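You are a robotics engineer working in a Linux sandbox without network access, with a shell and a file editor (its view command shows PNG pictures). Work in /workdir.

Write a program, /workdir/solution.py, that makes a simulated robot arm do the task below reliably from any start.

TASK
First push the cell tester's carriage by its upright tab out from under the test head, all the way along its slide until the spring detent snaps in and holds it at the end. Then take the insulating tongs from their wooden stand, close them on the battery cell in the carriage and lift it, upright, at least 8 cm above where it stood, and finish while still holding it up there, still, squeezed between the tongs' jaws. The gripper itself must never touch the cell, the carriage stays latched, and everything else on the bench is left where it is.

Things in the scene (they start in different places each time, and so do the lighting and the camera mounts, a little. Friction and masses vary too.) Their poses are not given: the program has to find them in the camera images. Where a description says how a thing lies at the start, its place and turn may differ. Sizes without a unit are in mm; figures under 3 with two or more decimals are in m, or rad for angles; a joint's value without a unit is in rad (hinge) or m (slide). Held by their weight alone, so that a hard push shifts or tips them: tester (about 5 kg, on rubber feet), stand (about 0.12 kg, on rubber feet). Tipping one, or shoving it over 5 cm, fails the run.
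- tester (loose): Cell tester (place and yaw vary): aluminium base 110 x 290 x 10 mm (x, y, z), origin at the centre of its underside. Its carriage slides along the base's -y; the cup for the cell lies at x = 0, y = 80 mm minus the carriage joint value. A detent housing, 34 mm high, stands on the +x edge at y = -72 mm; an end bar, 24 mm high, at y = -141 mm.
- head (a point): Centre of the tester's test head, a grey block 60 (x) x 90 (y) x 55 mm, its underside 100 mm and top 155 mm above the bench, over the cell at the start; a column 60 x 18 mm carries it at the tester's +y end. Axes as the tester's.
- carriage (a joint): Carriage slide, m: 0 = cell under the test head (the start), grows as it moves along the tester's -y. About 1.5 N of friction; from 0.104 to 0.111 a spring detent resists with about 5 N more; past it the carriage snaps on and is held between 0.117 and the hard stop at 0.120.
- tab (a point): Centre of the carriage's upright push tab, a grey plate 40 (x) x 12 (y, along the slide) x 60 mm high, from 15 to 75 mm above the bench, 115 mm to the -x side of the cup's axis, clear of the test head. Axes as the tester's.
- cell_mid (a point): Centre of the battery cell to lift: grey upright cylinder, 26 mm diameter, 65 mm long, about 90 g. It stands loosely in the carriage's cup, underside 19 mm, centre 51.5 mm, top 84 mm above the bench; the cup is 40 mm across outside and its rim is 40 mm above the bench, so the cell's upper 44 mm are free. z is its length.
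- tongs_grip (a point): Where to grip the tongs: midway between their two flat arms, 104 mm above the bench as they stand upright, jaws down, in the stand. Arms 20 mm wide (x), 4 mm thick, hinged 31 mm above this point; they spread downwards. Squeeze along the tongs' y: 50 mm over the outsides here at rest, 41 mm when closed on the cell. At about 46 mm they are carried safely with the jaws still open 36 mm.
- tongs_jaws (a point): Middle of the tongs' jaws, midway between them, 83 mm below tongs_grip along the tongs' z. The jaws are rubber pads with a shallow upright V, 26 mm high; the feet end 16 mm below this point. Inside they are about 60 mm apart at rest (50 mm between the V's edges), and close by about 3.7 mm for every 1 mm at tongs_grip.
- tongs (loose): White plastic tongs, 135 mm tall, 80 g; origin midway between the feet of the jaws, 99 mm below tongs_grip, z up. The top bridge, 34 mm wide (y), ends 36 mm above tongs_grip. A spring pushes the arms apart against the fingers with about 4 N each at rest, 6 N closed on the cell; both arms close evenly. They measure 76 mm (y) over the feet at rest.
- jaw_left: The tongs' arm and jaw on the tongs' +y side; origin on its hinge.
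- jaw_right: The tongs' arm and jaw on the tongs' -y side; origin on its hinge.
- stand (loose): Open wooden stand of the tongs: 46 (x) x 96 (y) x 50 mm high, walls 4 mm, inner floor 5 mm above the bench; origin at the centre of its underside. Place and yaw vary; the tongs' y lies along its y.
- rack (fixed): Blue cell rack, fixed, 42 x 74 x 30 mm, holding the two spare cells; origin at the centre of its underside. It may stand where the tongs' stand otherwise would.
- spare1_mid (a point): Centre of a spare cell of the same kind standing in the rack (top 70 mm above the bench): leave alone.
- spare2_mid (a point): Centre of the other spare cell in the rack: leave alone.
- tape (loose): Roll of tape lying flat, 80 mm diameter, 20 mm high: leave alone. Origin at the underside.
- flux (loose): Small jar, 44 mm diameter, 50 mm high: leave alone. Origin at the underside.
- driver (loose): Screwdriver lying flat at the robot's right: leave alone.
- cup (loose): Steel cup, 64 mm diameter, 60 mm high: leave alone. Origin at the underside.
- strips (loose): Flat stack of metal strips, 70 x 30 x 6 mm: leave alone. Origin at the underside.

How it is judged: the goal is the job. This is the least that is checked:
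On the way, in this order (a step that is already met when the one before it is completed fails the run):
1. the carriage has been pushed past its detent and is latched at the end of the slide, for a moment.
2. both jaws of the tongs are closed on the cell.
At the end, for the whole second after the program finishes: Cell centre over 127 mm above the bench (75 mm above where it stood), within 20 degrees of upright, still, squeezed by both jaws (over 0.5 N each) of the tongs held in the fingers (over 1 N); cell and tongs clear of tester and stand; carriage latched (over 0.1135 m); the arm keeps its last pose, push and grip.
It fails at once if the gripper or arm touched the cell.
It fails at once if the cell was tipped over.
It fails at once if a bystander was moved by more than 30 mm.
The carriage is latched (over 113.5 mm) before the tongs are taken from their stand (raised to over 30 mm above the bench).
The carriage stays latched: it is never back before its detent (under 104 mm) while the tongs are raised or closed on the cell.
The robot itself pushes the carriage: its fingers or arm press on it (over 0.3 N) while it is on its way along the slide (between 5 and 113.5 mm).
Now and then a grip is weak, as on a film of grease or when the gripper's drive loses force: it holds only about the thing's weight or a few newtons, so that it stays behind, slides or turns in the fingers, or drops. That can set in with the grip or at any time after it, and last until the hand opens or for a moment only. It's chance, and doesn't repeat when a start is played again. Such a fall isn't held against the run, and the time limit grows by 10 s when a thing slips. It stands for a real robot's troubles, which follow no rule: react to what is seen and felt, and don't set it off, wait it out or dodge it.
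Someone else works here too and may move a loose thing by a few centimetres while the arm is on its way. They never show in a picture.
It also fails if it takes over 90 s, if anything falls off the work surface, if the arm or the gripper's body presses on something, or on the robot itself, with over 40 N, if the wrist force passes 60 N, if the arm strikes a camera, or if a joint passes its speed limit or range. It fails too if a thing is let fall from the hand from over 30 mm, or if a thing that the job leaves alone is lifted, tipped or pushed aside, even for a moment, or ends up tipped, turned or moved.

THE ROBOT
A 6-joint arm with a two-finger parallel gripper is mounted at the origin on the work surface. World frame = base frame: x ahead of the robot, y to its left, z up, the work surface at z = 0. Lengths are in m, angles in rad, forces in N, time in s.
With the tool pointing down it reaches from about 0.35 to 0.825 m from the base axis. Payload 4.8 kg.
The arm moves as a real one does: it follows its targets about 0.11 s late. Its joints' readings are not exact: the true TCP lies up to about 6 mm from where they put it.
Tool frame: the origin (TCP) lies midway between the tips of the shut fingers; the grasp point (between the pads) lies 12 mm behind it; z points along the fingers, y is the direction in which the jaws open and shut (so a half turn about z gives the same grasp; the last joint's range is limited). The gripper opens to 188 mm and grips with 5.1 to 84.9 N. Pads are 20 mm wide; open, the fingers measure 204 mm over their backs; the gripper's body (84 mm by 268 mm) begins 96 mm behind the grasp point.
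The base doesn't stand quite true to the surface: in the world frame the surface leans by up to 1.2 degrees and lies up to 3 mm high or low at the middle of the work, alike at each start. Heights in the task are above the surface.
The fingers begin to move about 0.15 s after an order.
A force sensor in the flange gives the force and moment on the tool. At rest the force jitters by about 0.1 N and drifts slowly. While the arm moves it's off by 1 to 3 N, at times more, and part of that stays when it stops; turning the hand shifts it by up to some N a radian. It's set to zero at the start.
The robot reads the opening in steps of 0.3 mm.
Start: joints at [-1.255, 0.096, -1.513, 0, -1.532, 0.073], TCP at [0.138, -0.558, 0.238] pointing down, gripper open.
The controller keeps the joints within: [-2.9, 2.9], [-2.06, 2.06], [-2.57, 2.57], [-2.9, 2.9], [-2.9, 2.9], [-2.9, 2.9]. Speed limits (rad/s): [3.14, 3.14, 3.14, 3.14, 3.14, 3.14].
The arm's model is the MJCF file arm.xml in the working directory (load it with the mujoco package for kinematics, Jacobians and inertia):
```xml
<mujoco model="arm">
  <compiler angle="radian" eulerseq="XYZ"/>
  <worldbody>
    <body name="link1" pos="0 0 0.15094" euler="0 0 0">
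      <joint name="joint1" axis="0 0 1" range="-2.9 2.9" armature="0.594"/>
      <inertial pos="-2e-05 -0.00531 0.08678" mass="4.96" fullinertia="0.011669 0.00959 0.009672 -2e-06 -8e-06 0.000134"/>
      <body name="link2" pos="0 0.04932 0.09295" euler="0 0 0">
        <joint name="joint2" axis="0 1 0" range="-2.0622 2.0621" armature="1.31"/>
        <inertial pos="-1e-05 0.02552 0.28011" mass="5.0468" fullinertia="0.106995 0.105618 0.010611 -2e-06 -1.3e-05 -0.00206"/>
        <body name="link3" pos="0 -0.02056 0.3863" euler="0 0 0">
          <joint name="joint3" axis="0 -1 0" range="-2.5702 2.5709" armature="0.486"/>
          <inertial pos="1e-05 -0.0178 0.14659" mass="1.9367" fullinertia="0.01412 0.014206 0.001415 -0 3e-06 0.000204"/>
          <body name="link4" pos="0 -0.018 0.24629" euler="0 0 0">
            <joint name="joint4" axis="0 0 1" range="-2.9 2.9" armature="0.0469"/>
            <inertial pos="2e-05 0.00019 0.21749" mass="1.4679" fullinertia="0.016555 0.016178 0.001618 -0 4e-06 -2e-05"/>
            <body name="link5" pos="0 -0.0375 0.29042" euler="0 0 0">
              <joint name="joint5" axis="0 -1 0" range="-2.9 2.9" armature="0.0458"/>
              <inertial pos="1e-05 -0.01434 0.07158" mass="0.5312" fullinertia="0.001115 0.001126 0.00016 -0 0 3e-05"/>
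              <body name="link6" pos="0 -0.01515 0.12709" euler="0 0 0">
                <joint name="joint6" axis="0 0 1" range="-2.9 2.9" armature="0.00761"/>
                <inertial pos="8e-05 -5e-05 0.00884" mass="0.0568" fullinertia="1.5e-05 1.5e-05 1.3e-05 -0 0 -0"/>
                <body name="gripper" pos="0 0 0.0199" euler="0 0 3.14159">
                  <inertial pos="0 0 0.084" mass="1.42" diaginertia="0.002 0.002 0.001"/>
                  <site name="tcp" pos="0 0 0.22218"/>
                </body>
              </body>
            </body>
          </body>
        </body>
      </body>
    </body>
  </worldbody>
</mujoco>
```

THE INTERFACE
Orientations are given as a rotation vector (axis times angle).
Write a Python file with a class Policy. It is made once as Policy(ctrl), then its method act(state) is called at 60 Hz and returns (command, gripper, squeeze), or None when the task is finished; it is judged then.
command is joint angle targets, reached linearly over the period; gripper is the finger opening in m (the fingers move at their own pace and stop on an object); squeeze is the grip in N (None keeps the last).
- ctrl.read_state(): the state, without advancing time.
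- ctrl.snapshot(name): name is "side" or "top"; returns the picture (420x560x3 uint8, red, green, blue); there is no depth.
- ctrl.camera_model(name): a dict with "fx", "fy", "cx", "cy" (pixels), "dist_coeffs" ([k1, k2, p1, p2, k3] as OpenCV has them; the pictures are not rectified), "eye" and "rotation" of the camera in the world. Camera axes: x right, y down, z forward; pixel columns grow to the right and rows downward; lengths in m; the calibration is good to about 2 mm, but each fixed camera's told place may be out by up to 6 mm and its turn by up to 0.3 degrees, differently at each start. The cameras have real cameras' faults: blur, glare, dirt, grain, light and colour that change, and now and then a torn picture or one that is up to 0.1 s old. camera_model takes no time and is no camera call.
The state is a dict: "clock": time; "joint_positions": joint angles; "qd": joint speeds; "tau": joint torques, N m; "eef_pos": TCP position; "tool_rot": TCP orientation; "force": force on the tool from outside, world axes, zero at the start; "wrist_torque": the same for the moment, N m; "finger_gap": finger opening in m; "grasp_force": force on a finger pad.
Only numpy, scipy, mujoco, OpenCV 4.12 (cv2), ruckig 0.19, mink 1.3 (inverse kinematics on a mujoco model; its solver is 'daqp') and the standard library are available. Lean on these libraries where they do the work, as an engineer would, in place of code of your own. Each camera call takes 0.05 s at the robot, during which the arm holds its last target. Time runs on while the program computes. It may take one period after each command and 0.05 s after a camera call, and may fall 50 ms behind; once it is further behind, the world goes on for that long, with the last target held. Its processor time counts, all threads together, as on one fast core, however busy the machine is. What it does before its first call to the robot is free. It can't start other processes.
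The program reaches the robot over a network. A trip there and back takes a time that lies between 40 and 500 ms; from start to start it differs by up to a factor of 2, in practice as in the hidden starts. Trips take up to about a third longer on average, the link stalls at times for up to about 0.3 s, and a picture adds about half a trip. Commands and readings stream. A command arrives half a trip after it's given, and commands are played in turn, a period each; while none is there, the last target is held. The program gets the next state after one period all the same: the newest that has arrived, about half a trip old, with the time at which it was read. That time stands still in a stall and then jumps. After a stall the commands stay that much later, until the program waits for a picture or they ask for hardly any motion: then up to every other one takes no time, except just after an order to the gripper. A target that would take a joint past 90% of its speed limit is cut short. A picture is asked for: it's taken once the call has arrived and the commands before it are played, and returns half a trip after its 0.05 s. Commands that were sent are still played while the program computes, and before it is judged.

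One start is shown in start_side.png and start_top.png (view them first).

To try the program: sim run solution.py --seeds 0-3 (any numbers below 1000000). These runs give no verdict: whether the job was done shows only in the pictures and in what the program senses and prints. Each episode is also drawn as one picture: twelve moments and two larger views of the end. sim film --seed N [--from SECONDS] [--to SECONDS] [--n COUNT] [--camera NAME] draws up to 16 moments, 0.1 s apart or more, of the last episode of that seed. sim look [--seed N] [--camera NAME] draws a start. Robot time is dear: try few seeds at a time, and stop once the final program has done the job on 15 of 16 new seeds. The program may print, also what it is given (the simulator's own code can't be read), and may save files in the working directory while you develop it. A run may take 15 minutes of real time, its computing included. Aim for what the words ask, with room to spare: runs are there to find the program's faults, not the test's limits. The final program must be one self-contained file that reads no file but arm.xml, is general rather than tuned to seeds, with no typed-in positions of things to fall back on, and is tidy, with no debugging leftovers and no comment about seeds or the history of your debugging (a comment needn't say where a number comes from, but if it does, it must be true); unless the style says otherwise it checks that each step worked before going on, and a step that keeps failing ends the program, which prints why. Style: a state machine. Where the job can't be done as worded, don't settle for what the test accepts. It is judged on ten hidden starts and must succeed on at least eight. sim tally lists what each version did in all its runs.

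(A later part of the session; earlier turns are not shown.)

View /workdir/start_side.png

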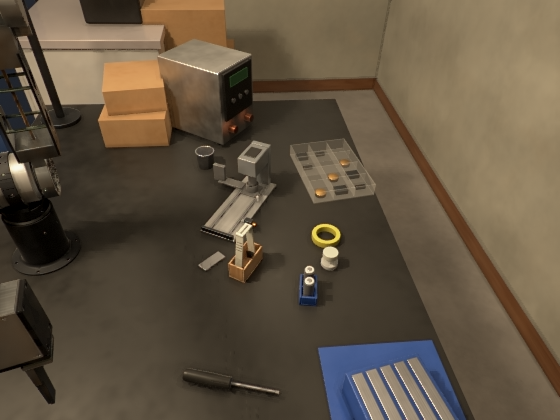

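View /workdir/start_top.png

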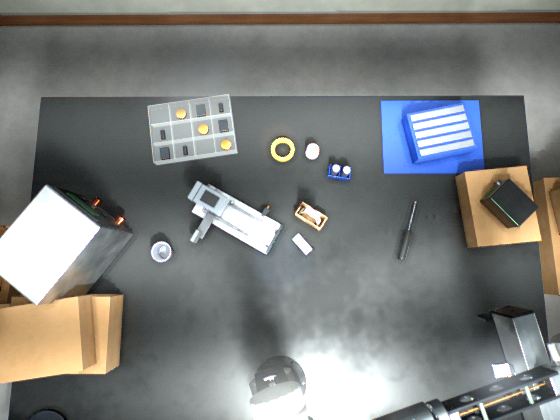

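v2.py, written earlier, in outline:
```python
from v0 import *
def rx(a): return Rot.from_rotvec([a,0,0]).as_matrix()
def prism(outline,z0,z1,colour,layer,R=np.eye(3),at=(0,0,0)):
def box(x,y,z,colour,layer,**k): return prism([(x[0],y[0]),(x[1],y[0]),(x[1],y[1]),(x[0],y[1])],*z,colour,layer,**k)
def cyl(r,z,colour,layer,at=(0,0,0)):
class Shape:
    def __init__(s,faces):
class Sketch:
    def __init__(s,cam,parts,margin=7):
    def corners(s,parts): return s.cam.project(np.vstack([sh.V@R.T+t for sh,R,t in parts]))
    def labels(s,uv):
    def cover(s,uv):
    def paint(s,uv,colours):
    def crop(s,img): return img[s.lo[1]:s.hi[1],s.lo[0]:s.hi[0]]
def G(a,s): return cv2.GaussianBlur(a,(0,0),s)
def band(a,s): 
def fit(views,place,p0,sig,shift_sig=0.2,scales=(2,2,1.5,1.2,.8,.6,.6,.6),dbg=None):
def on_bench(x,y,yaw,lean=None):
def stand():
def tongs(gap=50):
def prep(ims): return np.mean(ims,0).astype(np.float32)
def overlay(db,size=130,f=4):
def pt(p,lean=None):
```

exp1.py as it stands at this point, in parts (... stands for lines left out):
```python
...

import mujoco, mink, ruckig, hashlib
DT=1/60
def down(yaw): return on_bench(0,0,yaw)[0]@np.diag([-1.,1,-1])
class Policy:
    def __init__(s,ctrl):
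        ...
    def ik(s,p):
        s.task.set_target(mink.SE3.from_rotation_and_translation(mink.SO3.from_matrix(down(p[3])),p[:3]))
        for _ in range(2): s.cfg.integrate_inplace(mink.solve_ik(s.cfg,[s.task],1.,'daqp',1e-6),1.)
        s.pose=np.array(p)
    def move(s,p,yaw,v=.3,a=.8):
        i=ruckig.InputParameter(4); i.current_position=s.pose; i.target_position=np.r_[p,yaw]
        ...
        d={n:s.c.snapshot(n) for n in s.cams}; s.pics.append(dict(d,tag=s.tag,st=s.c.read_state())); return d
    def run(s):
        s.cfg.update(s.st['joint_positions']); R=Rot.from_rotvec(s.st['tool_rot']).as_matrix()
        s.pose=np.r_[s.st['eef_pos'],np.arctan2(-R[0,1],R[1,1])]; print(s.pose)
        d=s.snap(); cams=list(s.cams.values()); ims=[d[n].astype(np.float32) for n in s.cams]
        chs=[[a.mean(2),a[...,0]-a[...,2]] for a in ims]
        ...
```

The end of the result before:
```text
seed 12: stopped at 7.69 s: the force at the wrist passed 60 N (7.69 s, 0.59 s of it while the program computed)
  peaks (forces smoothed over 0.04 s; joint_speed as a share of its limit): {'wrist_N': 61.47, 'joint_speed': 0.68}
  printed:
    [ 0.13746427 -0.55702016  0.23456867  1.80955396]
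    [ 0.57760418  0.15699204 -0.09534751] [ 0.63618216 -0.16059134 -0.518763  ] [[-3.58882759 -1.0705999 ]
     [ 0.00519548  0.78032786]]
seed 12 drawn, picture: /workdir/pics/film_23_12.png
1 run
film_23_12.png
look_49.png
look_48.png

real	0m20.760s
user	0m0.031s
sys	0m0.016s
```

View /workdir/pics/film_23_12.png

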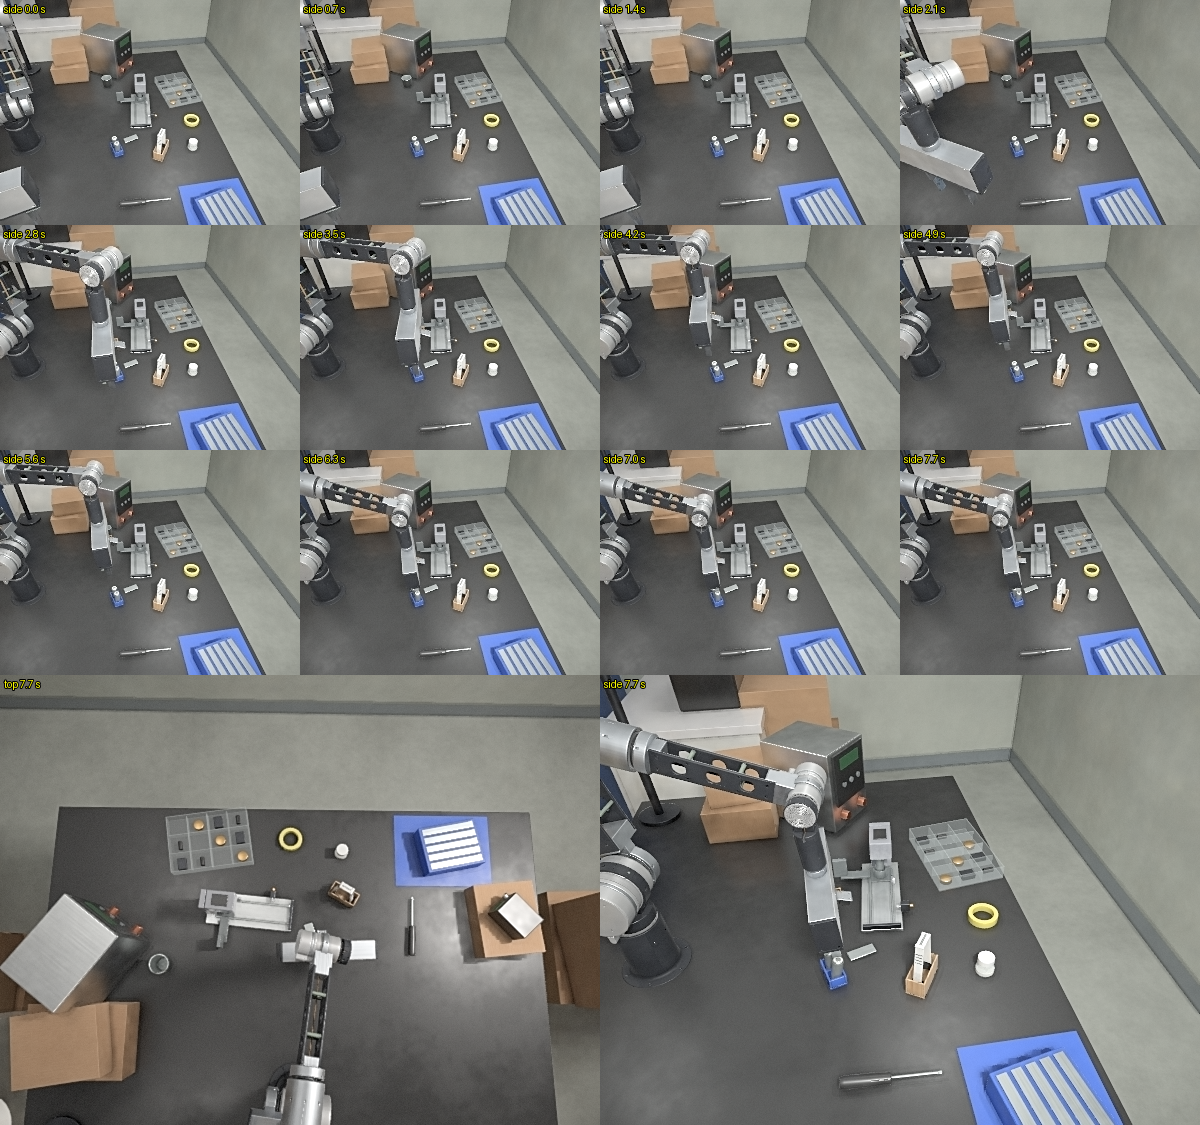

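```bash
cd /workdir; sed -i 's/np.diag(\[-1.,1,-1\])/np.diag([1.,-1,-1])/; s/np.arctan2(-R\[0,1\],R\[1,1\])/np.arctan2(R[1,0],R[0,0])/; s/^        s.pose=np.array(p)$/        s.pose=np.array(p); assert np.linalg.norm(s.task.compute_error(s.cfg))<.003/' exp1.py; time sim run exp1.py --seeds 12
```

```text
seed 12: ran (55.11 s, 0.8 s of it while the program computed)
  peaks (forces smoothed over 0.04 s; joint_speed as a share of its limit): {'wrist_N': 23.5, 'joint_speed': 0.48}
  printed:
    [ 0.13746427 -0.55702016  0.23456867 -1.332025  ]
    [ 0.57760418  0.15699204 -0.09534751] [ 0.63618216 -0.16059134 -0.518763  ] [[-3.58882759 -1.0705999 ]
     [ 0.00519548  0.78032786]]
    tab y -0.046926228702412594 0.015360000000000002
    tab x -0.11714665091154726 0.055360000000000006
    z 0.07535000000000107 [-0.11712292 -0.0471491   0.07664208] [ 0.16543593 -0.67626298  7.58713227]
seed 12 drawn, picture: /workdir/pics/film_24_12.png
1 run

real	1m50.220s
user	0m0.037s
sys	0m0.008s
```

View /workdir/pics/film_24_12.png

```bash
cd /workdir; cp data/e.pkl data/e12.pkl; python - <<'E'
from v2 import *
np.set_printoptions(suppress=True,linewidth=200,precision=2)
d=pickle.load(open('data/e12.pkl','rb')); R,t=on_bench(*d['T'],(-.003,-.008,-.018))
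for i,l in enumerate(d['log']):
    step={'go':60,'totongs':60,'carry':40,'open':60,'close':6,'closex':10,'grip':8,'squeeze':8,'touchz':12}.get(l['tag'],20)
    if i%step==0: print(l['tag'],'%.2f'%l['clock'],R.T@(l['eef_pos']-t)*1e3,(l['eef_pos']-l['cmd'][:3])*1e3,'F',R.T@l['force'],'M',l['wrist_torque'],'g %.1f %.1f %.1f'%(l['gap']*1e3,l['finger_gap']*1e3,l['grasp_force']))
c=Camera(d['cam']['side']); ims=[]
for p in d['pics'][1:]:
    u,v=c.project(p['st']['eef_pos'][None])[0].astype(int)
    a=cv2.resize(p['side'][v-60:v+60,u-50:u+50,::-1],None,fx=5,fy=5,interpolation=cv2.INTER_CUBIC); cv2.putText(a,p['tag'],(5,25),0,1,(0,255,255),2); ims.append(a)
cv2.imwrite('z.png',np.vstack([np.hstack(ims[i:i+4]) for i in(0,4,8)]))
E
```

View /workdir/z.png

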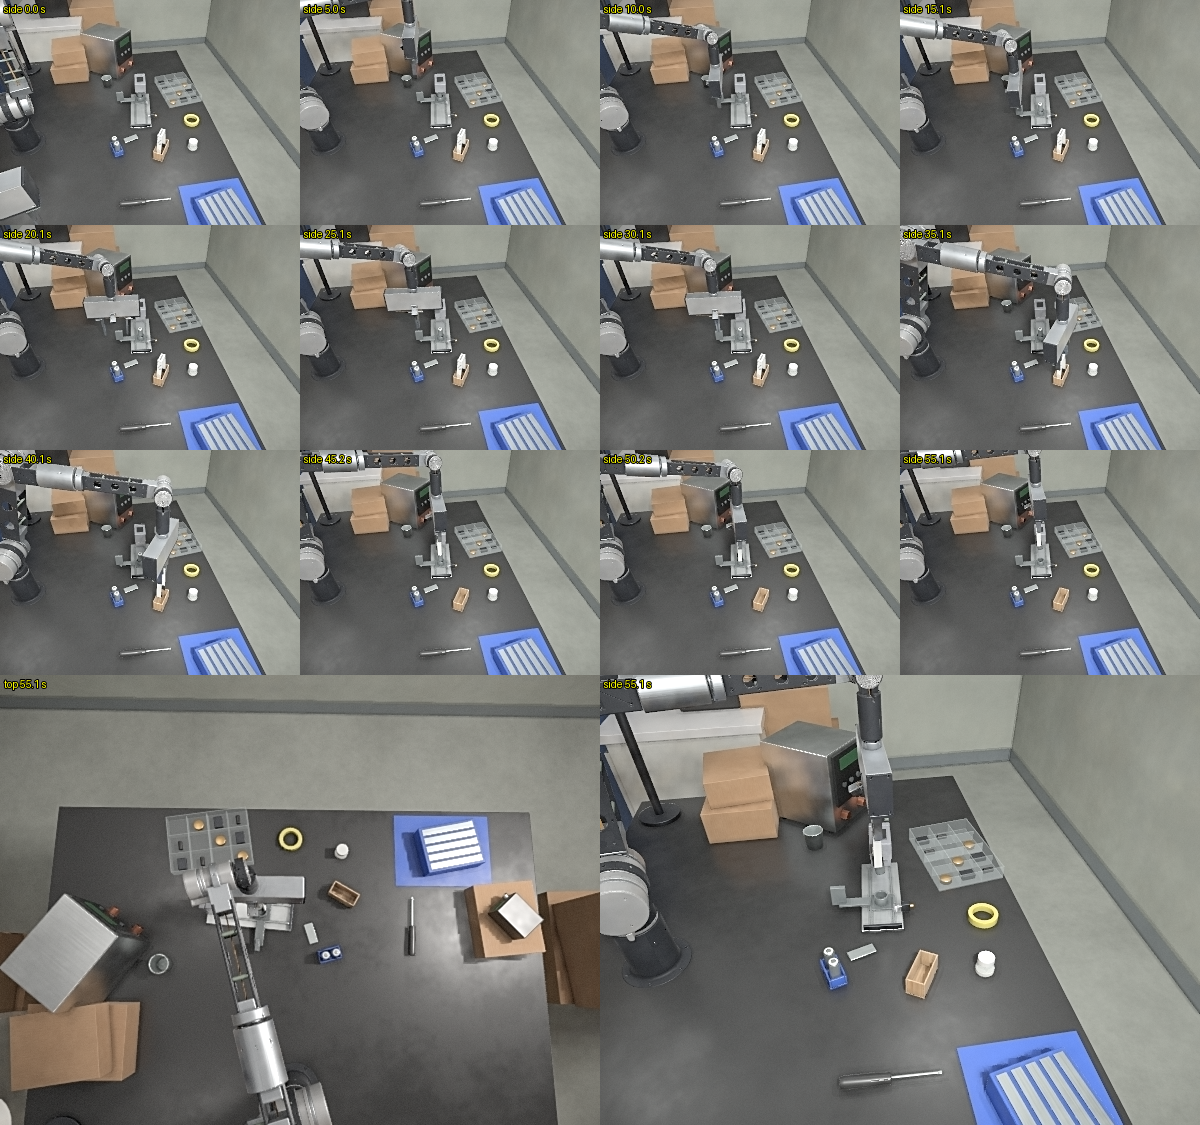

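```text
go 0.00 [-371.62 -757.01  224.2 ] [-0. -0. -0.] F [0. 0. 0.] M [-0.01 -0.01 -0.01] g 110.0 188.2 0.0
go 2.19 [-232.81 -622.95  235.25] [-78.99 -68.74  -3.67] F [ 1.22 -0.76 -0.14] M [ 0.08 -0.01 -0.03] g 110.0 110.1 0.0
go 3.19 [ -85.93 -468.12  246.85] [ -3.04 -61.33   0.83] F [ 0.45 -7.16  0.95] M [-0.29  0.16 -0.06] g 110.0 110.1 0.0
go 4.19 [ -99.19 -190.18  249.47] [ -1.52 -83.35   2.  ] F [ 0.74 -0.95 -0.56] M [ 0.11  0.04 -0.08] g 110.0 110.1 0.0
go 5.19 [-116.41   58.62  250.05] [-1.48 -1.12  6.44] F [ 0.6  -0.83 -0.11] M [ 0.17  0.02 -0.08] g 110.0 110.1 0.0
go 6.19 [-115.18   61.03  121.17] [-0.07  1.07  1.15] F [ 1.23 -1.13  0.25] M [ 0.11  0.02 -0.06] g 110.0 110.1 0.0
down 7.10 [-114.96   59.99  120.13] [ 0.05 -0.    0.45] F [ 1.29 -1.63  0.7 ] M [ 0.11  0.04 -0.09] g 110.0 110.1 0.0
down 7.43 [-114.81   60.12  117.17] [ 0.32  0.38 15.36] F [ 2.17 -2.41  1.2 ] M [ 0.11  0.03 -0.08] g 110.0 110.1 0.0
down 7.77 [-115.21   60.18   97.8 ] [-0.06  0.49 15.99] F [ 2.04 -1.53  0.42] M [ 0.1   0.05 -0.08] g 110.0 110.1 0.0
down 8.10 [-115.01   59.99   77.92] [ 0.12  0.29 16.12] F [ 0.68 -1.36  0.26] M [ 0.1   0.05 -0.08] g 110.0 110.1 0.0
down 8.43 [-115.25   60.03   58.45] [-0.23  0.09  2.45] F [ 1.76 -1.66  0.25] M [ 0.11  0.03 -0.08] g 110.0 110.1 0.0
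down 8.77 [-115.03   60.2    56.07] [-0.01  0.2   0.07] F [ 1.39 -1.42  0.23] M [ 0.09  0.04 -0.07] g 110.0 110.1 0.0
push 9.10 [-115.03   60.19   56.07] [ 0.73  7.9  -0.08] F [ 1.38 -1.29  0.66] M [ 0.09  0.04 -0.06] g 110.0 110.1 0.0
push 9.43 [-115.58   48.98   53.98] [ 0.69 13.42 -2.27] F [ 0.77 -1.41 -0.21] M [ 0.09  0.03 -0.07] g 110.0 110.1 0.0
push 9.77 [-115.05   32.23   55.78] [ 1.23 13.4  -0.47] F [ 1.54 -1.33 -0.45] M [ 0.1   0.04 -0.06] g 110.0 110.1 0.0
push 10.10 [-114.87   16.25   55.93] [ 1.48 14.15 -0.33] F [ 1.43  0.64 -1.44] M [ 0.42  0.06 -0.06] g 110.0 110.1 0.9
push 10.43 [-114.98   -0.86   55.99] [ 1.34 13.8  -0.27] F [ 0.49  0.64 -0.25] M [ 0.47  0.25 -0.02] g 110.0 110.1 0.8
push 10.77 [-115.11  -17.98   56.07] [ 1.17 13.44 -0.18] F [0.37 0.03 0.11] M [ 0.5   0.23 -0.01] g 110.0 110.1 0.9
push 11.10 [-115.2   -34.81   56.11] [ 1.08 13.36 -0.14] F [0.23 0.28 0.46] M [ 0.51  0.22 -0.01] g 110.0 110.1 0.9
push 11.43 [-115.27  -51.55   56.13] [0.25 5.45 0.03] F [0.66 0.31 1.83] M [ 0.52  0.22 -0.03] g 110.0 110.1 0.8
push 11.77 [-115.31  -57.32   56.15] [-0.33 -0.29  0.16] F [0.96 0.56 1.64] M [ 0.48  0.14 -0.03] g 110.0 110.1 0.7
close 12.53 [-115.12  -57.3    55.95] [-0.15 -0.29 -0.04] F [ 0.93 -0.04  0.89] M [ 0.37  0.16 -0.03] g 109.2 110.1 0.5
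close 12.63 [-115.12  -57.31   55.95] [-0.15 -0.29 -0.05] F [ 0.75 -0.17  0.97] M [ 0.36  0.16 -0.03] g 104.2 110.1 0.5
close 12.73 [-115.12  -57.31   55.95] [-0.15 -0.3  -0.04] F [ 0.88 -0.01  0.99] M [ 0.36  0.17 -0.03] g 99.3 110.1 0.5
close 12.83 [-115.12  -57.31   55.96] [-0.15 -0.3  -0.04] F [ 0.95 -0.05  0.9 ] M [ 0.36  0.15 -0.03] g 94.3 110.1 0.5
close 12.93 [-115.11  -57.26   55.96] [-0.13 -0.25 -0.04] F [0.63 0.59 0.95] M [ 0.45  0.19 -0.03] g 89.3 106.9 0.7
close 13.03 [-115.12  -57.23   55.95] [-0.15 -0.22 -0.04] F [0.72 0.79 0.95] M [ 0.46  0.19 -0.02] g 84.4 102.4 0.6
close 13.13 [-115.1   -57.23   55.97] [-0.13 -0.22 -0.03] F [0.59 0.78 1.05] M [ 0.46  0.19 -0.01] g 79.4 97.6 0.7
close 13.23 [-115.1   -57.21   55.97] [-0.12 -0.2  -0.03] F [0.35 0.63 1.3 ] M [ 0.47  0.17 -0.02] g 74.5 92.5 0.7
close 13.33 [-115.1   -57.2    55.96] [-0.12 -0.19 -0.04] F [0.42 0.98 1.08] M [ 0.48  0.17 -0.01] g 69.5 87.7 0.7
close 13.43 [-115.1   -57.2    55.98] [-0.11 -0.19 -0.01] F [0.78 0.6  1.46] M [ 0.48  0.16 -0.02] g 64.6 82.6 0.7
close 13.53 [-115.09  -57.21   55.98] [-0.11 -0.2  -0.02] F [0.79 0.52 1.34] M [ 0.48  0.15 -0.03] g 59.6 77.8 0.7
close 13.63 [-115.07  -57.2    55.99] [-0.09 -0.19 -0.  ] F [0.43 0.66 1.25] M [ 0.49  0.14 -0.03] g 54.7 72.6 0.7
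close 13.73 [-115.03  -56.65   55.96] [ 0.    0.35 -0.04] F [-0.78  2.94  1.45] M [ 1.17  0.37 -0.01] g 49.7 67.8 2.2
close 13.83 [-115.01  -54.65   55.79] [ 0.21  2.33 -0.25] F [-2.7   7.7   3.09] M [2.36 0.78 0.06] g 44.7 62.7 4.8
close 13.93 [-114.98  -52.75   55.68] [ 0.42  4.22 -0.4 ] F [-4.38 12.14  4.4 ] M [3.29 1.12 0.12] g 39.8 57.9 6.8
close 14.03 [-115.    -50.78   55.58] [ 0.59  6.19 -0.53] F [-4.75 16.88  3.04] M [4.46 1.01 0.13] g 34.8 53.1 9.4
close 14.13 [-115.07  -51.4    55.58] [ 0.46  5.58 -0.52] F [-2.6   9.06  5.11] M [2.71 0.95 0.08] g 29.9 48.0 5.3
close 14.23 [-114.95  -56.49   55.67] [ 0.09  0.5  -0.34] F [ 1.72 -1.03  0.27] M [ 0.24  0.09 -0.04] g 24.9 42.9 0.5
close 14.33 [-114.88  -55.86   55.71] [ 0.22  1.12 -0.31] F [-0.07  2.28 -0.39] M [ 0.69  0.24 -0.04] g 20.0 38.1 1.0
close 14.43 [-114.8   -54.61   55.69] [ 0.42  2.35 -0.36] F [-2.19  7.37  0.55] M [2.33 0.77 0.01] g 15.0 33.0 5.0
close 14.53 [-114.76  -52.24   55.59] [ 0.69  4.7  -0.5 ] F [-4.68 13.02  2.7 ] M [3.49 1.18 0.06] g 15.0 28.2 7.3
close 14.63 [-114.77  -49.92   55.56] [ 0.9   7.02 -0.57] F [-4.25 19.76  2.37] M [4.93 0.83 0.04] g 15.0 23.4 10.6
close 14.73 [-114.43  -48.76   55.56] [ 1.35  8.14 -0.6 ] F [-2.14 20.17  1.98] M [5.04 0.45 0.05] g 15.0 18.6 10.8
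close 14.83 [-114.07  -48.78   55.6 ] [ 1.7   8.09 -0.56] F [-1.   19.54  1.82] M [4.81 0.23 0.04] g 15.0 15.7 10.4
close 14.93 [-114.08  -48.63   55.58] [ 1.7   8.23 -0.58] F [-1.74 20.37  1.67] M [5.05 0.28 0.05] g 15.0 15.4 10.9
close 15.03 [-114.08  -48.61   55.58] [ 1.71  8.26 -0.59] F [-1.71 20.35  1.47] M [5.08 0.29 0.05] g 15.0 15.4 11.0
close 15.13 [-114.07  -48.61   55.59] [ 1.72  8.26 -0.57] F [-1.52 19.92  1.59] M [5.08 0.29 0.05] g 15.0 15.4 11.0
close 15.23 [-114.08  -48.61   55.58] [ 1.71  8.25 -0.58] F [-1.51 20.27  1.95] M [5.08 0.3  0.05] g 15.0 15.4 11.0
close 15.33 [-114.07  -48.61   55.58] [ 1.72  8.25 -0.58] F [-2.   20.13  1.5 ] M [5.09 0.3  0.05] g 15.0 15.4 11.0
close 15.43 [-114.08  -48.6    55.59] [ 1.71  8.27 -0.57] F [-1.99 20.28  1.88] M [5.08 0.29 0.05] g 15.0 15.4 11.0
open 16.90 [-113.73  -60.09   55.79] [  0.33  -8.45 -21.39] F [ 1.67 -1.15  0.58] M [ 0.09  0.02 -0.07] g 110.0 109.8 0.0
open 17.90 [-115.09  -45.98  102.25] [6.14 0.4  2.19] F [ 2.12 -1.59 -0.04] M [ 0.1   0.06 -0.09] g 110.0 110.1 0.0
down2 18.90 [-126.88  -45.68  103.21] [3.26 1.03 4.84] F [3.29 0.37 0.18] M [ 0.03  0.19 -0.07] g 110.0 110.1 0.0
down2 19.23 [-129.42  -46.81   97.53] [ 0.73  0.4  18.72] F [3.15 0.46 1.32] M [-0.    0.2  -0.08] g 110.0 110.1 0.0
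down2 19.57 [-129.97  -46.66   75.68] [ 0.18  0.56 16.74] F [3.45 0.16 0.83] M [ 0.03  0.17 -0.07] g 110.0 110.1 0.0
down2 19.90 [-130.47  -46.53   56.97] [-0.42  0.45  0.96] F [ 3.43  0.66 -0.34] M [ 0.03  0.17 -0.07] g 110.0 110.1 0.0
closex 20.23 [-130.08  -46.33   56.15] [-0.03  0.6   0.13] F [3.29 0.82 0.7 ] M [ 0.03  0.17 -0.07] g 110.0 110.1 0.0
closex 20.40 [-129.93  -46.77   56.13] [0.09 0.15 0.12] F [3.45 0.48 0.57] M [ 0.03  0.17 -0.08] g 96.9 110.1 0.0
closex 20.57 [-129.97  -46.77   56.1 ] [0.05 0.16 0.09] F [3.66 0.86 0.53] M [ 0.02  0.17 -0.08] g 83.8 109.8 0.0
closex 20.73 [-129.94  -46.81   56.1 ] [0.07 0.11 0.1 ] F [3.78 0.97 0.35] M [ 0.02  0.16 -0.08] g 70.7 99.2 0.0
closex 20.90 [-129.94  -46.83   56.1 ] [0.07 0.1  0.09] F [3.86 0.54 0.3 ] M [ 0.01  0.16 -0.08] g 57.5 86.1 0.0
closex 21.07 [-129.93  -46.82   56.1 ] [0.08 0.1  0.1 ] F [3.55 0.67 0.36] M [ 0.02  0.16 -0.07] g 44.4 73.0 0.0
closex 21.23 [-127.12  -45.49   55.89] [ 3.01  1.16 -0.15] F [ 5.91  1.27 -2.85] M [-0.04 -0.7  -0.07] g 31.3 59.8 2.7
closex 21.40 [-124.82  -45.65   55.79] [ 5.28  0.77 -0.27] F [13.7   2.31 -6.09] M [ 0.14 -1.95  0.01] g 30.0 55.4 5.1
closex 21.57 [-124.82  -45.66   55.79] [ 5.27  0.76 -0.27] F [13.75  2.08 -6.2 ] M [ 0.14 -1.95  0.01] g 30.0 55.4 5.1
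closex 21.73 [-124.84  -45.66   55.78] [ 5.26  0.77 -0.27] F [13.71  2.47 -6.03] M [ 0.14 -1.94  0.02] g 30.0 55.4 5.1
closex 21.90 [-124.82  -45.65   55.79] [ 5.27  0.77 -0.27] F [13.69  1.99 -6.21] M [ 0.14 -1.95  0.02] g 30.0 55.4 5.1
closex 22.07 [-124.83  -45.66   55.78] [ 5.27  0.77 -0.28] F [13.69  1.92 -5.98] M [ 0.13 -1.95  0.02] g 30.0 55.4 5.1
closex 22.23 [-124.82  -45.65   55.8 ] [ 5.27  0.77 -0.26] F [13.69  2.12 -5.96] M [ 0.14 -1.95  0.01] g 30.0 55.4 5.1
open 23.47 [-130.7   -46.76   55.53] [-0.72  0.22 -0.6 ] F [3.73 0.66 0.41] M [ 0.04  0.15 -0.07] g 110.0 108.8 0.0
open 24.47 [-116.95  -46.8    99.46] [ 0.2   0.1  -0.55] F [3.61 0.37 0.08] M [ 0.03  0.17 -0.06] g 0.0 93.1 0.0
open 25.47 [-117.16  -46.9    99.99] [0.06 0.19 9.07] F [3.75 1.   0.29] M [ 0.03  0.17 -0.08] g 0.0 0.6 0.0
touchz 26.47 [-117.13  -47.04   85.07] [ 0.02 -0.1   0.67] F [3.76 0.14 0.66] M [ 0.04  0.18 -0.07] g 0.0 0.6 0.0
touchz 26.67 [-117.12  -47.05   84.61] [ 0.02 -0.11  0.81] F [3.59 0.89 0.46] M [ 0.03  0.17 -0.07] g 0.0 0.6 0.0
touchz 26.87 [-117.12  -47.05   84.  ] [ 0.02 -0.11  0.8 ] F [3.43 0.49 0.37] M [ 0.03  0.16 -0.07] g 0.0 0.6 0.0
touchz 27.07 [-117.12  -47.03   83.39] [ 0.02 -0.09  0.79] F [3.22 0.43 0.53] M [ 0.02  0.16 -0.07] g 0.0 0.6 0.0
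touchz 27.27 [-117.14  -47.03   82.78] [ 0.   -0.09  0.78] F [3.88 0.65 0.61] M [ 0.02  0.18 -0.08] g 0.0 0.6 0.0
touchz 27.47 [-117.13  -47.01   82.19] [ 0.02 -0.07  0.79] F [3.74 0.78 0.3 ] M [ 0.02  0.17 -0.08] g 0.0 0.6 0.0
touchz 27.67 [-117.13  -47.     81.59] [ 0.01 -0.06  0.79] F [3.54 0.6  0.68] M [ 0.03  0.17 -0.08] g 0.0 0.6 0.0
touchz 27.87 [-117.14  -47.     80.99] [ 0.01 -0.06  0.79] F [3.19 0.57 0.29] M [ 0.02  0.17 -0.08] g 0.0 0.6 0.0
touchz 28.07 [-117.15  -46.98   80.39] [-0.   -0.04  0.79] F [3.2  0.38 0.35] M [ 0.03  0.17 -0.07] g 0.0 0.6 0.0
touchz 28.27 [-117.15  -46.99   79.78] [-0.01 -0.05  0.78] F [3.41 0.57 0.89] M [ 0.03  0.17 -0.07] g 0.0 0.6 0.0
touchz 28.47 [-117.14  -47.     79.19] [ 0.01 -0.06  0.79] F [3.52 0.49 0.74] M [ 0.05  0.18 -0.07] g 0.0 0.6 0.0
touchz 28.67 [-117.05  -47.16   78.61] [ 0.08 -0.23  0.81] F [3.41 0.69 0.73] M [ 0.04  0.19 -0.08] g 0.0 0.6 0.0
touchz 28.87 [-117.04  -47.16   78.01] [ 0.09 -0.23  0.81] F [3.8  0.82 0.37] M [ 0.03  0.18 -0.08] g 0.0 0.6 0.0
touchz 29.07 [-117.04  -47.14   77.42] [ 0.09 -0.21  0.83] F [3.77 0.49 0.39] M [ 0.03  0.18 -0.08] g 0.0 0.6 0.0
touchz 29.27 [-117.06  -47.15   76.91] [ 0.08 -0.21  0.91] F [3.69 0.57 1.45] M [ 0.03  0.2  -0.08] g 0.0 0.6 0.3
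touchz 29.47 [-117.08  -47.16   76.8 ] [ 0.05 -0.21  1.4 ] F [2.65 1.02 3.79] M [ 0.07  0.28 -0.07] g 0.0 0.6 1.8
touchz 29.67 [-117.1   -47.14   76.67] [ 0.03 -0.2   1.33] F [1.55 0.71 8.13] M [ 0.06  0.63 -0.07] g 0.0 0.6 3.8
touchz 29.87 [-117.11  -47.15   76.65] [ 0.02 -0.2   1.3 ] F [1.44 0.82 8.81] M [ 0.05  0.69 -0.09] g 0.0 0.6 4.2
totongs 30.47 [-118.06  -47.72   79.54] [ -1.5   -1.85 -63.82] F [ 2.63  1.65 -2.28] M [ 0.03  0.18 -0.07] g 0.0 0.6 0.0
totongs 31.47 [-109.14  -55.9   202.11] [-32.22  54.59   1.39] F [2.91 0.08 1.34] M [ 0.04  0.18 -0.07] g 85.0 44.5 0.0
totongs 32.47 [  39.91 -250.42  202.38] [-30.92  56.69   1.61] F [ 1.86 -2.26 -0.9 ] M [ 0.07  0.04 -0.06] g 85.0 85.1 0.0
down3 34.03 [  86.39 -317.55  200.  ] [0.07 0.13 7.63] F [ 0.39 -1.35 -0.12] M [ 0.07  0.01 -0.05] g 85.0 85.1 0.0
down3 34.37 [  87.1  -317.74  188.33] [ 0.93  0.25 29.17] F [ 0.45 -1.29  1.02] M [ 0.1  -0.01 -0.05] g 85.0 85.1 0.0
down3 34.70 [  86.42 -317.59  152.99] [ 0.25  0.43 27.16] F [ 1.38 -2.16  0.51] M [ 0.1   0.01 -0.06] g 85.0 85.1 0.0
down3 35.03 [  86.4  -317.52  119.43] [ 0.22  0.47 25.1 ] F [ 0.23 -0.74  0.64] M [ 0.08  0.01 -0.05] g 85.0 85.1 0.0
down3 35.37 [  86.01 -317.4    92.51] [-0.35  0.19  0.51] F [ 0.11 -1.52 -0.57] M [ 0.08 -0.   -0.05] g 85.0 85.1 0.0
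grip 36.33 [  86.23 -317.64   91.88] [-0.16 -0.08 -0.11] F [ 0.56 -0.69  0.64] M [ 0.07 -0.01 -0.04] g 78.4 85.1 0.0
grip 36.47 [  86.23 -317.65   91.89] [-0.16 -0.1  -0.11] F [ 0.37 -1.03  0.73] M [ 0.08 -0.   -0.05] g 67.9 85.1 0.0
grip 36.60 [  86.22 -317.65   91.87] [-0.17 -0.1  -0.12] F [ 0.73 -1.1   0.35] M [ 0.08  0.   -0.04] g 57.3 84.2 0.0
grip 36.73 [  86.23 -317.64   91.88] [-0.16 -0.08 -0.12] F [ 0.57 -1.17  0.22] M [ 0.08  0.   -0.05] g 55.0 75.5 0.0
grip 36.87 [  86.23 -317.63   91.86] [-0.17 -0.08 -0.13] F [ 0.74 -1.11  0.35] M [ 0.09  0.01 -0.05] g 53.7 65.0 0.0
grip 37.00 [  86.63 -317.38   92.09] [0.26 0.14 0.09] F [ 0.56 -0.27  2.03] M [ 0.34 -0.1  -0.04] g 52.4 56.6 0.6
grip 37.13 [  87.43 -316.77   92.1 ] [1.11 0.66 0.08] F [2.01 0.84 2.47] M [ 0.41 -0.23 -0.04] g 51.1 54.7 0.8
grip 37.27 [  87.48 -315.79   92.01] [ 1.25  1.64 -0.03] F [ 1.4  -0.66  2.09] M [ 0.37 -0.13 -0.07] g 49.8 53.4 0.6
grip 37.40 [  87.57 -315.5    92.11] [1.38 1.91 0.06] F [ 1.36 -0.27  2.06] M [ 0.41 -0.15 -0.06] g 48.5 52.2 1.7
grip 37.53 [  87.16 -316.44   92.01] [ 0.87  1.03 -0.02] F [ 0.15 -1.01  0.99] M [-0.03  0.06 -0.05] g 47.1 50.9 4.4
grip 37.67 [  86.47 -318.02   92.  ] [ 0.04 -0.49  0.01] F [ 0.2  -1.46  1.53] M [-0.15  0.1  -0.06] g 46.0 49.6 5.8
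grip 37.80 [  85.08 -318.26   92.03] [-1.37 -0.6   0.05] F [ 0.54 -1.96  0.7 ] M [-0.13  0.03 -0.05] g 46.0 48.3 5.3
grip 37.93 [  85.01 -318.29   91.98] [-1.44 -0.62  0.01] F [ 0.18 -1.87  0.15] M [-0.1   0.07 -0.05] g 46.0 47.0 5.3
grip 38.07 [  84.85 -318.32   91.98] [-1.61 -0.63  0.  ] F [ 0.35 -2.05 -0.02] M [-0.1   0.07 -0.04] g 46.0 46.1 5.2
grip 38.20 [  84.85 -318.33   91.96] [-1.6  -0.64 -0.02] F [ 0.35 -1.96  0.39] M [-0.08  0.06 -0.05] g 46.0 46.1 5.1
grip 38.33 [  84.85 -318.28   91.97] [-1.6  -0.59 -0.01] F [ 0.41 -1.61  0.11] M [-0.1   0.06 -0.05] g 46.0 46.1 5.2
grip 38.47 [  84.86 -318.3    91.97] [-1.59 -0.61 -0.01] F [ 0.44 -1.57  0.45] M [-0.09  0.06 -0.04] g 46.0 46.1 5.2
grip 38.60 [  84.85 -318.31   91.97] [-1.6  -0.62 -0.  ] F [ 0.38 -1.73  0.29] M [-0.1   0.06 -0.04] g 46.0 46.1 5.2
lift 39.50 [  84.85 -318.3    91.97] [ -1.76  -0.96 -19.09] F [ 0.7  -1.42  0.64] M [-0.09  0.05 -0.05] g 46.0 46.1 5.2
lift 39.83 [  83.85 -318.65  116.07] [ -2.99  -1.67 -44.96] F [ 1.9  -0.94  0.17] M [ 0.08 -0.02 -0.05] g 46.0 46.1 4.3
lift 40.17 [  86.05 -319.35  170.22] [ -0.83  -2.5  -40.79] F [ 0.38 -0.85 -1.89] M [ 0.06 -0.   -0.04] g 46.0 46.1 4.3
lift 40.50 [  86.61 -317.93  219.53] [  0.1   -0.6  -10.46] F [-0.26 -0.78 -0.72] M [ 0.07  0.01 -0.05] g 46.0 46.1 4.3
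lift 40.83 [  86.18 -317.57  229.89] [-0.21 -0.01 -0.11] F [ 0.89 -0.86 -0.87] M [ 0.06  0.01 -0.05] g 46.0 46.1 4.3
carry 41.17 [  86.33 -317.42  230.07] [-0.05  0.12  0.07] F [ 0.78 -1.07 -0.58] M [ 0.06  0.01 -0.04] g 46.0 46.1 4.3
carry 42.40 [  71.46 -268.41  231.16] [ 19.02 -79.66   2.44] F [ 0.67 -2.91  1.04] M [ 0.02 -0.01 -0.06] g 46.0 46.1 4.3
carry 43.07 [  8.99 -76.65 231.89] [  8.17 -30.15   2.37] F [ 0.84 -2.42 -0.69] M [ 0.15  0.06 -0.08] g 46.0 46.1 4.3
carry 43.73 [ -1.71 -48.08 209.12] [ 0.52 -0.75 24.1 ] F [ 0.93 -0.79  1.31] M [ 0.11  0.05 -0.07] g 46.0 46.1 4.3
carry 44.40 [ -1.87 -47.49 185.22] [ 0.23 -0.59  0.23] F [ 1.92 -1.98 -0.27] M [ 0.12  0.04 -0.07] g 46.0 46.1 4.3
down4 45.30 [ -2.34 -46.88 184.78] [-0.13  0.2   7.29] F [ 1.72 -1.57 -0.47] M [ 0.1   0.05 -0.07] g 46.0 46.1 4.3
down4 45.63 [ -2.25 -46.91 174.75] [-0.02  0.21 10.59] F [ 1.12 -1.66 -0.53] M [ 0.1   0.04 -0.07] g 46.0 46.1 4.3
down4 45.97 [ -2.23 -46.65 161.57] [ 0.03  0.48 10.75] F [ 1.71 -1.93 -0.79] M [ 0.1   0.04 -0.07] g 46.0 46.1 4.3
down4 46.30 [ -2.28 -46.45 148.28] [ 0.    0.68 10.46] F [ 1.84 -1.51  0.26] M [ 0.12  0.04 -0.07] g 46.0 46.1 4.3
down4 46.63 [ -2.5  -46.32 137.16] [-0.29  0.64  0.15] F [ 1.42 -1.56 -0.63] M [ 0.12  0.03 -0.07] g 46.0 46.1 4.3
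down4 46.97 [ -2.12 -46.74 137.08] [0.05 0.19 0.08] F [ 1.33 -1.33 -0.15] M [ 0.11  0.04 -0.08] g 46.0 46.1 4.3
squeeze 47.81 [ -2.03 -47.05 137.07] [ 0.1  -0.13  0.07] F [ 1.64 -1.4  -0.31] M [ 0.1   0.04 -0.07] g 44.8 46.1 4.3
squeeze 47.94 [ -2.02 -47.04 137.07] [ 0.11 -0.12  0.08] F [ 1.58 -0.83 -0.55] M [ 0.1   0.04 -0.07] g 43.5 46.1 4.3
squeeze 48.08 [ -2.03 -47.05 137.08] [ 0.1  -0.14  0.08] F [ 1.46 -1.44 -0.37] M [ 0.09  0.04 -0.07] g 42.2 45.8 4.4
squeeze 48.21 [ -2.02 -47.04 137.07] [ 0.11 -0.13  0.07] F [ 1.46 -1.1  -0.38] M [ 0.1   0.04 -0.07] g 40.9 44.5 4.7
squeeze 48.34 [ -2.28 -47.13 136.77] [-0.15 -0.19 -0.23] F [ 1.55 -1.15 -0.85] M [ 0.1   0.05 -0.07] g 39.6 43.2 5.1
squeeze 48.48 [ -2.15 -47.07 136.77] [-0.02 -0.15 -0.23] F [ 1.7  -1.73 -0.77] M [ 0.12  0.01 -0.07] g 38.2 41.9 12.6
squeeze 48.61 [ -2.06 -47.05 136.75] [ 0.07 -0.14 -0.25] F [ 1.35 -1.36 -0.27] M [ 0.1   0.03 -0.07] g 36.9 41.9 24.9
squeeze 48.74 [ -2.05 -47.05 136.75] [ 0.08 -0.14 -0.25] F [ 1.91 -1.7  -0.42] M [ 0.11  0.03 -0.07] g 35.6 41.9 24.9
squeeze 48.88 [ -2.05 -47.04 136.75] [ 0.09 -0.13 -0.24] F [ 1.76 -1.3  -0.17] M [ 0.1   0.02 -0.06] g 34.3 41.9 24.9
squeeze 49.01 [ -2.05 -47.04 136.75] [ 0.09 -0.13 -0.25] F [ 1.73 -1.16 -0.34] M [ 0.1   0.02 -0.07] g 33.0 41.9 24.9
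squeeze 49.14 [ -2.05 -47.05 136.76] [ 0.09 -0.13 -0.24] F [ 1.46 -1.31 -0.03] M [ 0.1   0.02 -0.07] g 31.6 41.9 24.9
squeeze 49.27 [ -2.05 -47.05 136.75] [ 0.08 -0.13 -0.25] F [ 1.52 -1.46 -0.32] M [ 0.11  0.02 -0.07] g 30.3 41.9 24.9
squeeze 49.41 [ -2.05 -47.05 136.76] [ 0.08 -0.14 -0.24] F [ 1.67 -1.62 -0.2 ] M [ 0.11  0.03 -0.07] g 30.0 41.9 24.9
squeeze 49.54 [ -2.05 -47.05 136.75] [ 0.08 -0.14 -0.25] F [ 1.58 -1.22 -0.32] M [ 0.1   0.02 -0.07] g 30.0 41.9 24.9
squeeze 49.67 [ -2.05 -47.04 136.76] [ 0.09 -0.13 -0.24] F [ 1.49 -1.15 -0.18] M [ 0.11  0.02 -0.07] g 30.0 41.9 24.9
squeeze 49.81 [ -2.06 -47.05 136.74] [ 0.07 -0.14 -0.25] F [ 1.77 -1.25 -0.21] M [ 0.11  0.02 -0.07] g 30.0 41.9 24.9
squeeze 49.94 [ -2.05 -47.05 136.76] [ 0.08 -0.13 -0.24] F [ 1.72 -1.07  0.08] M [ 0.1   0.02 -0.07] g 30.0 41.9 24.9
lift2 50.77 [ -2.05 -47.04 136.75] [ 0.02 -0.26 -7.32] F [ 1.9  -1.34 -0.32] M [ 0.1   0.02 -0.07] g 30.0 41.9 24.9
lift2 51.11 [ -4.01 -47.94 143.39] [ -2.17  -1.32 -27.3 ] F [ 1.41 -2.04 -3.03] M [ 0.17 -0.07 -0.08] g 30.0 41.6 24.9
lift2 51.44 [ -2.18 -47.8  174.83] [ -0.29  -1.27 -22.55] F [ 2.12 -1.2  -2.1 ] M [ 0.08  0.04 -0.08] g 30.0 41.6 24.9
lift2 51.77 [ -1.8  -48.12 202.43] [  0.06  -1.61 -21.62] F [ 1.38 -1.93 -2.36] M [ 0.09  0.05 -0.08] g 30.0 41.6 24.9
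lift2 52.11 [ -2.03 -47.18 229.14] [ 0.03 -0.4  -7.86] F [ 1.58 -0.89 -1.58] M [ 0.09  0.05 -0.07] g 30.0 41.6 24.9
lift2 52.44 [ -2.29 -46.89 236.95] [-0.14  0.05 -0.05] F [ 1.5  -1.37 -2.22] M [ 0.09  0.05 -0.07] g 30.0 41.6 24.9
lift2 52.77 [ -2.22 -46.86 237.06] [-0.06  0.07  0.06] F [ 1.73 -1.53 -1.77] M [ 0.09  0.06 -0.08] g 30.0 41.6 24.9
```

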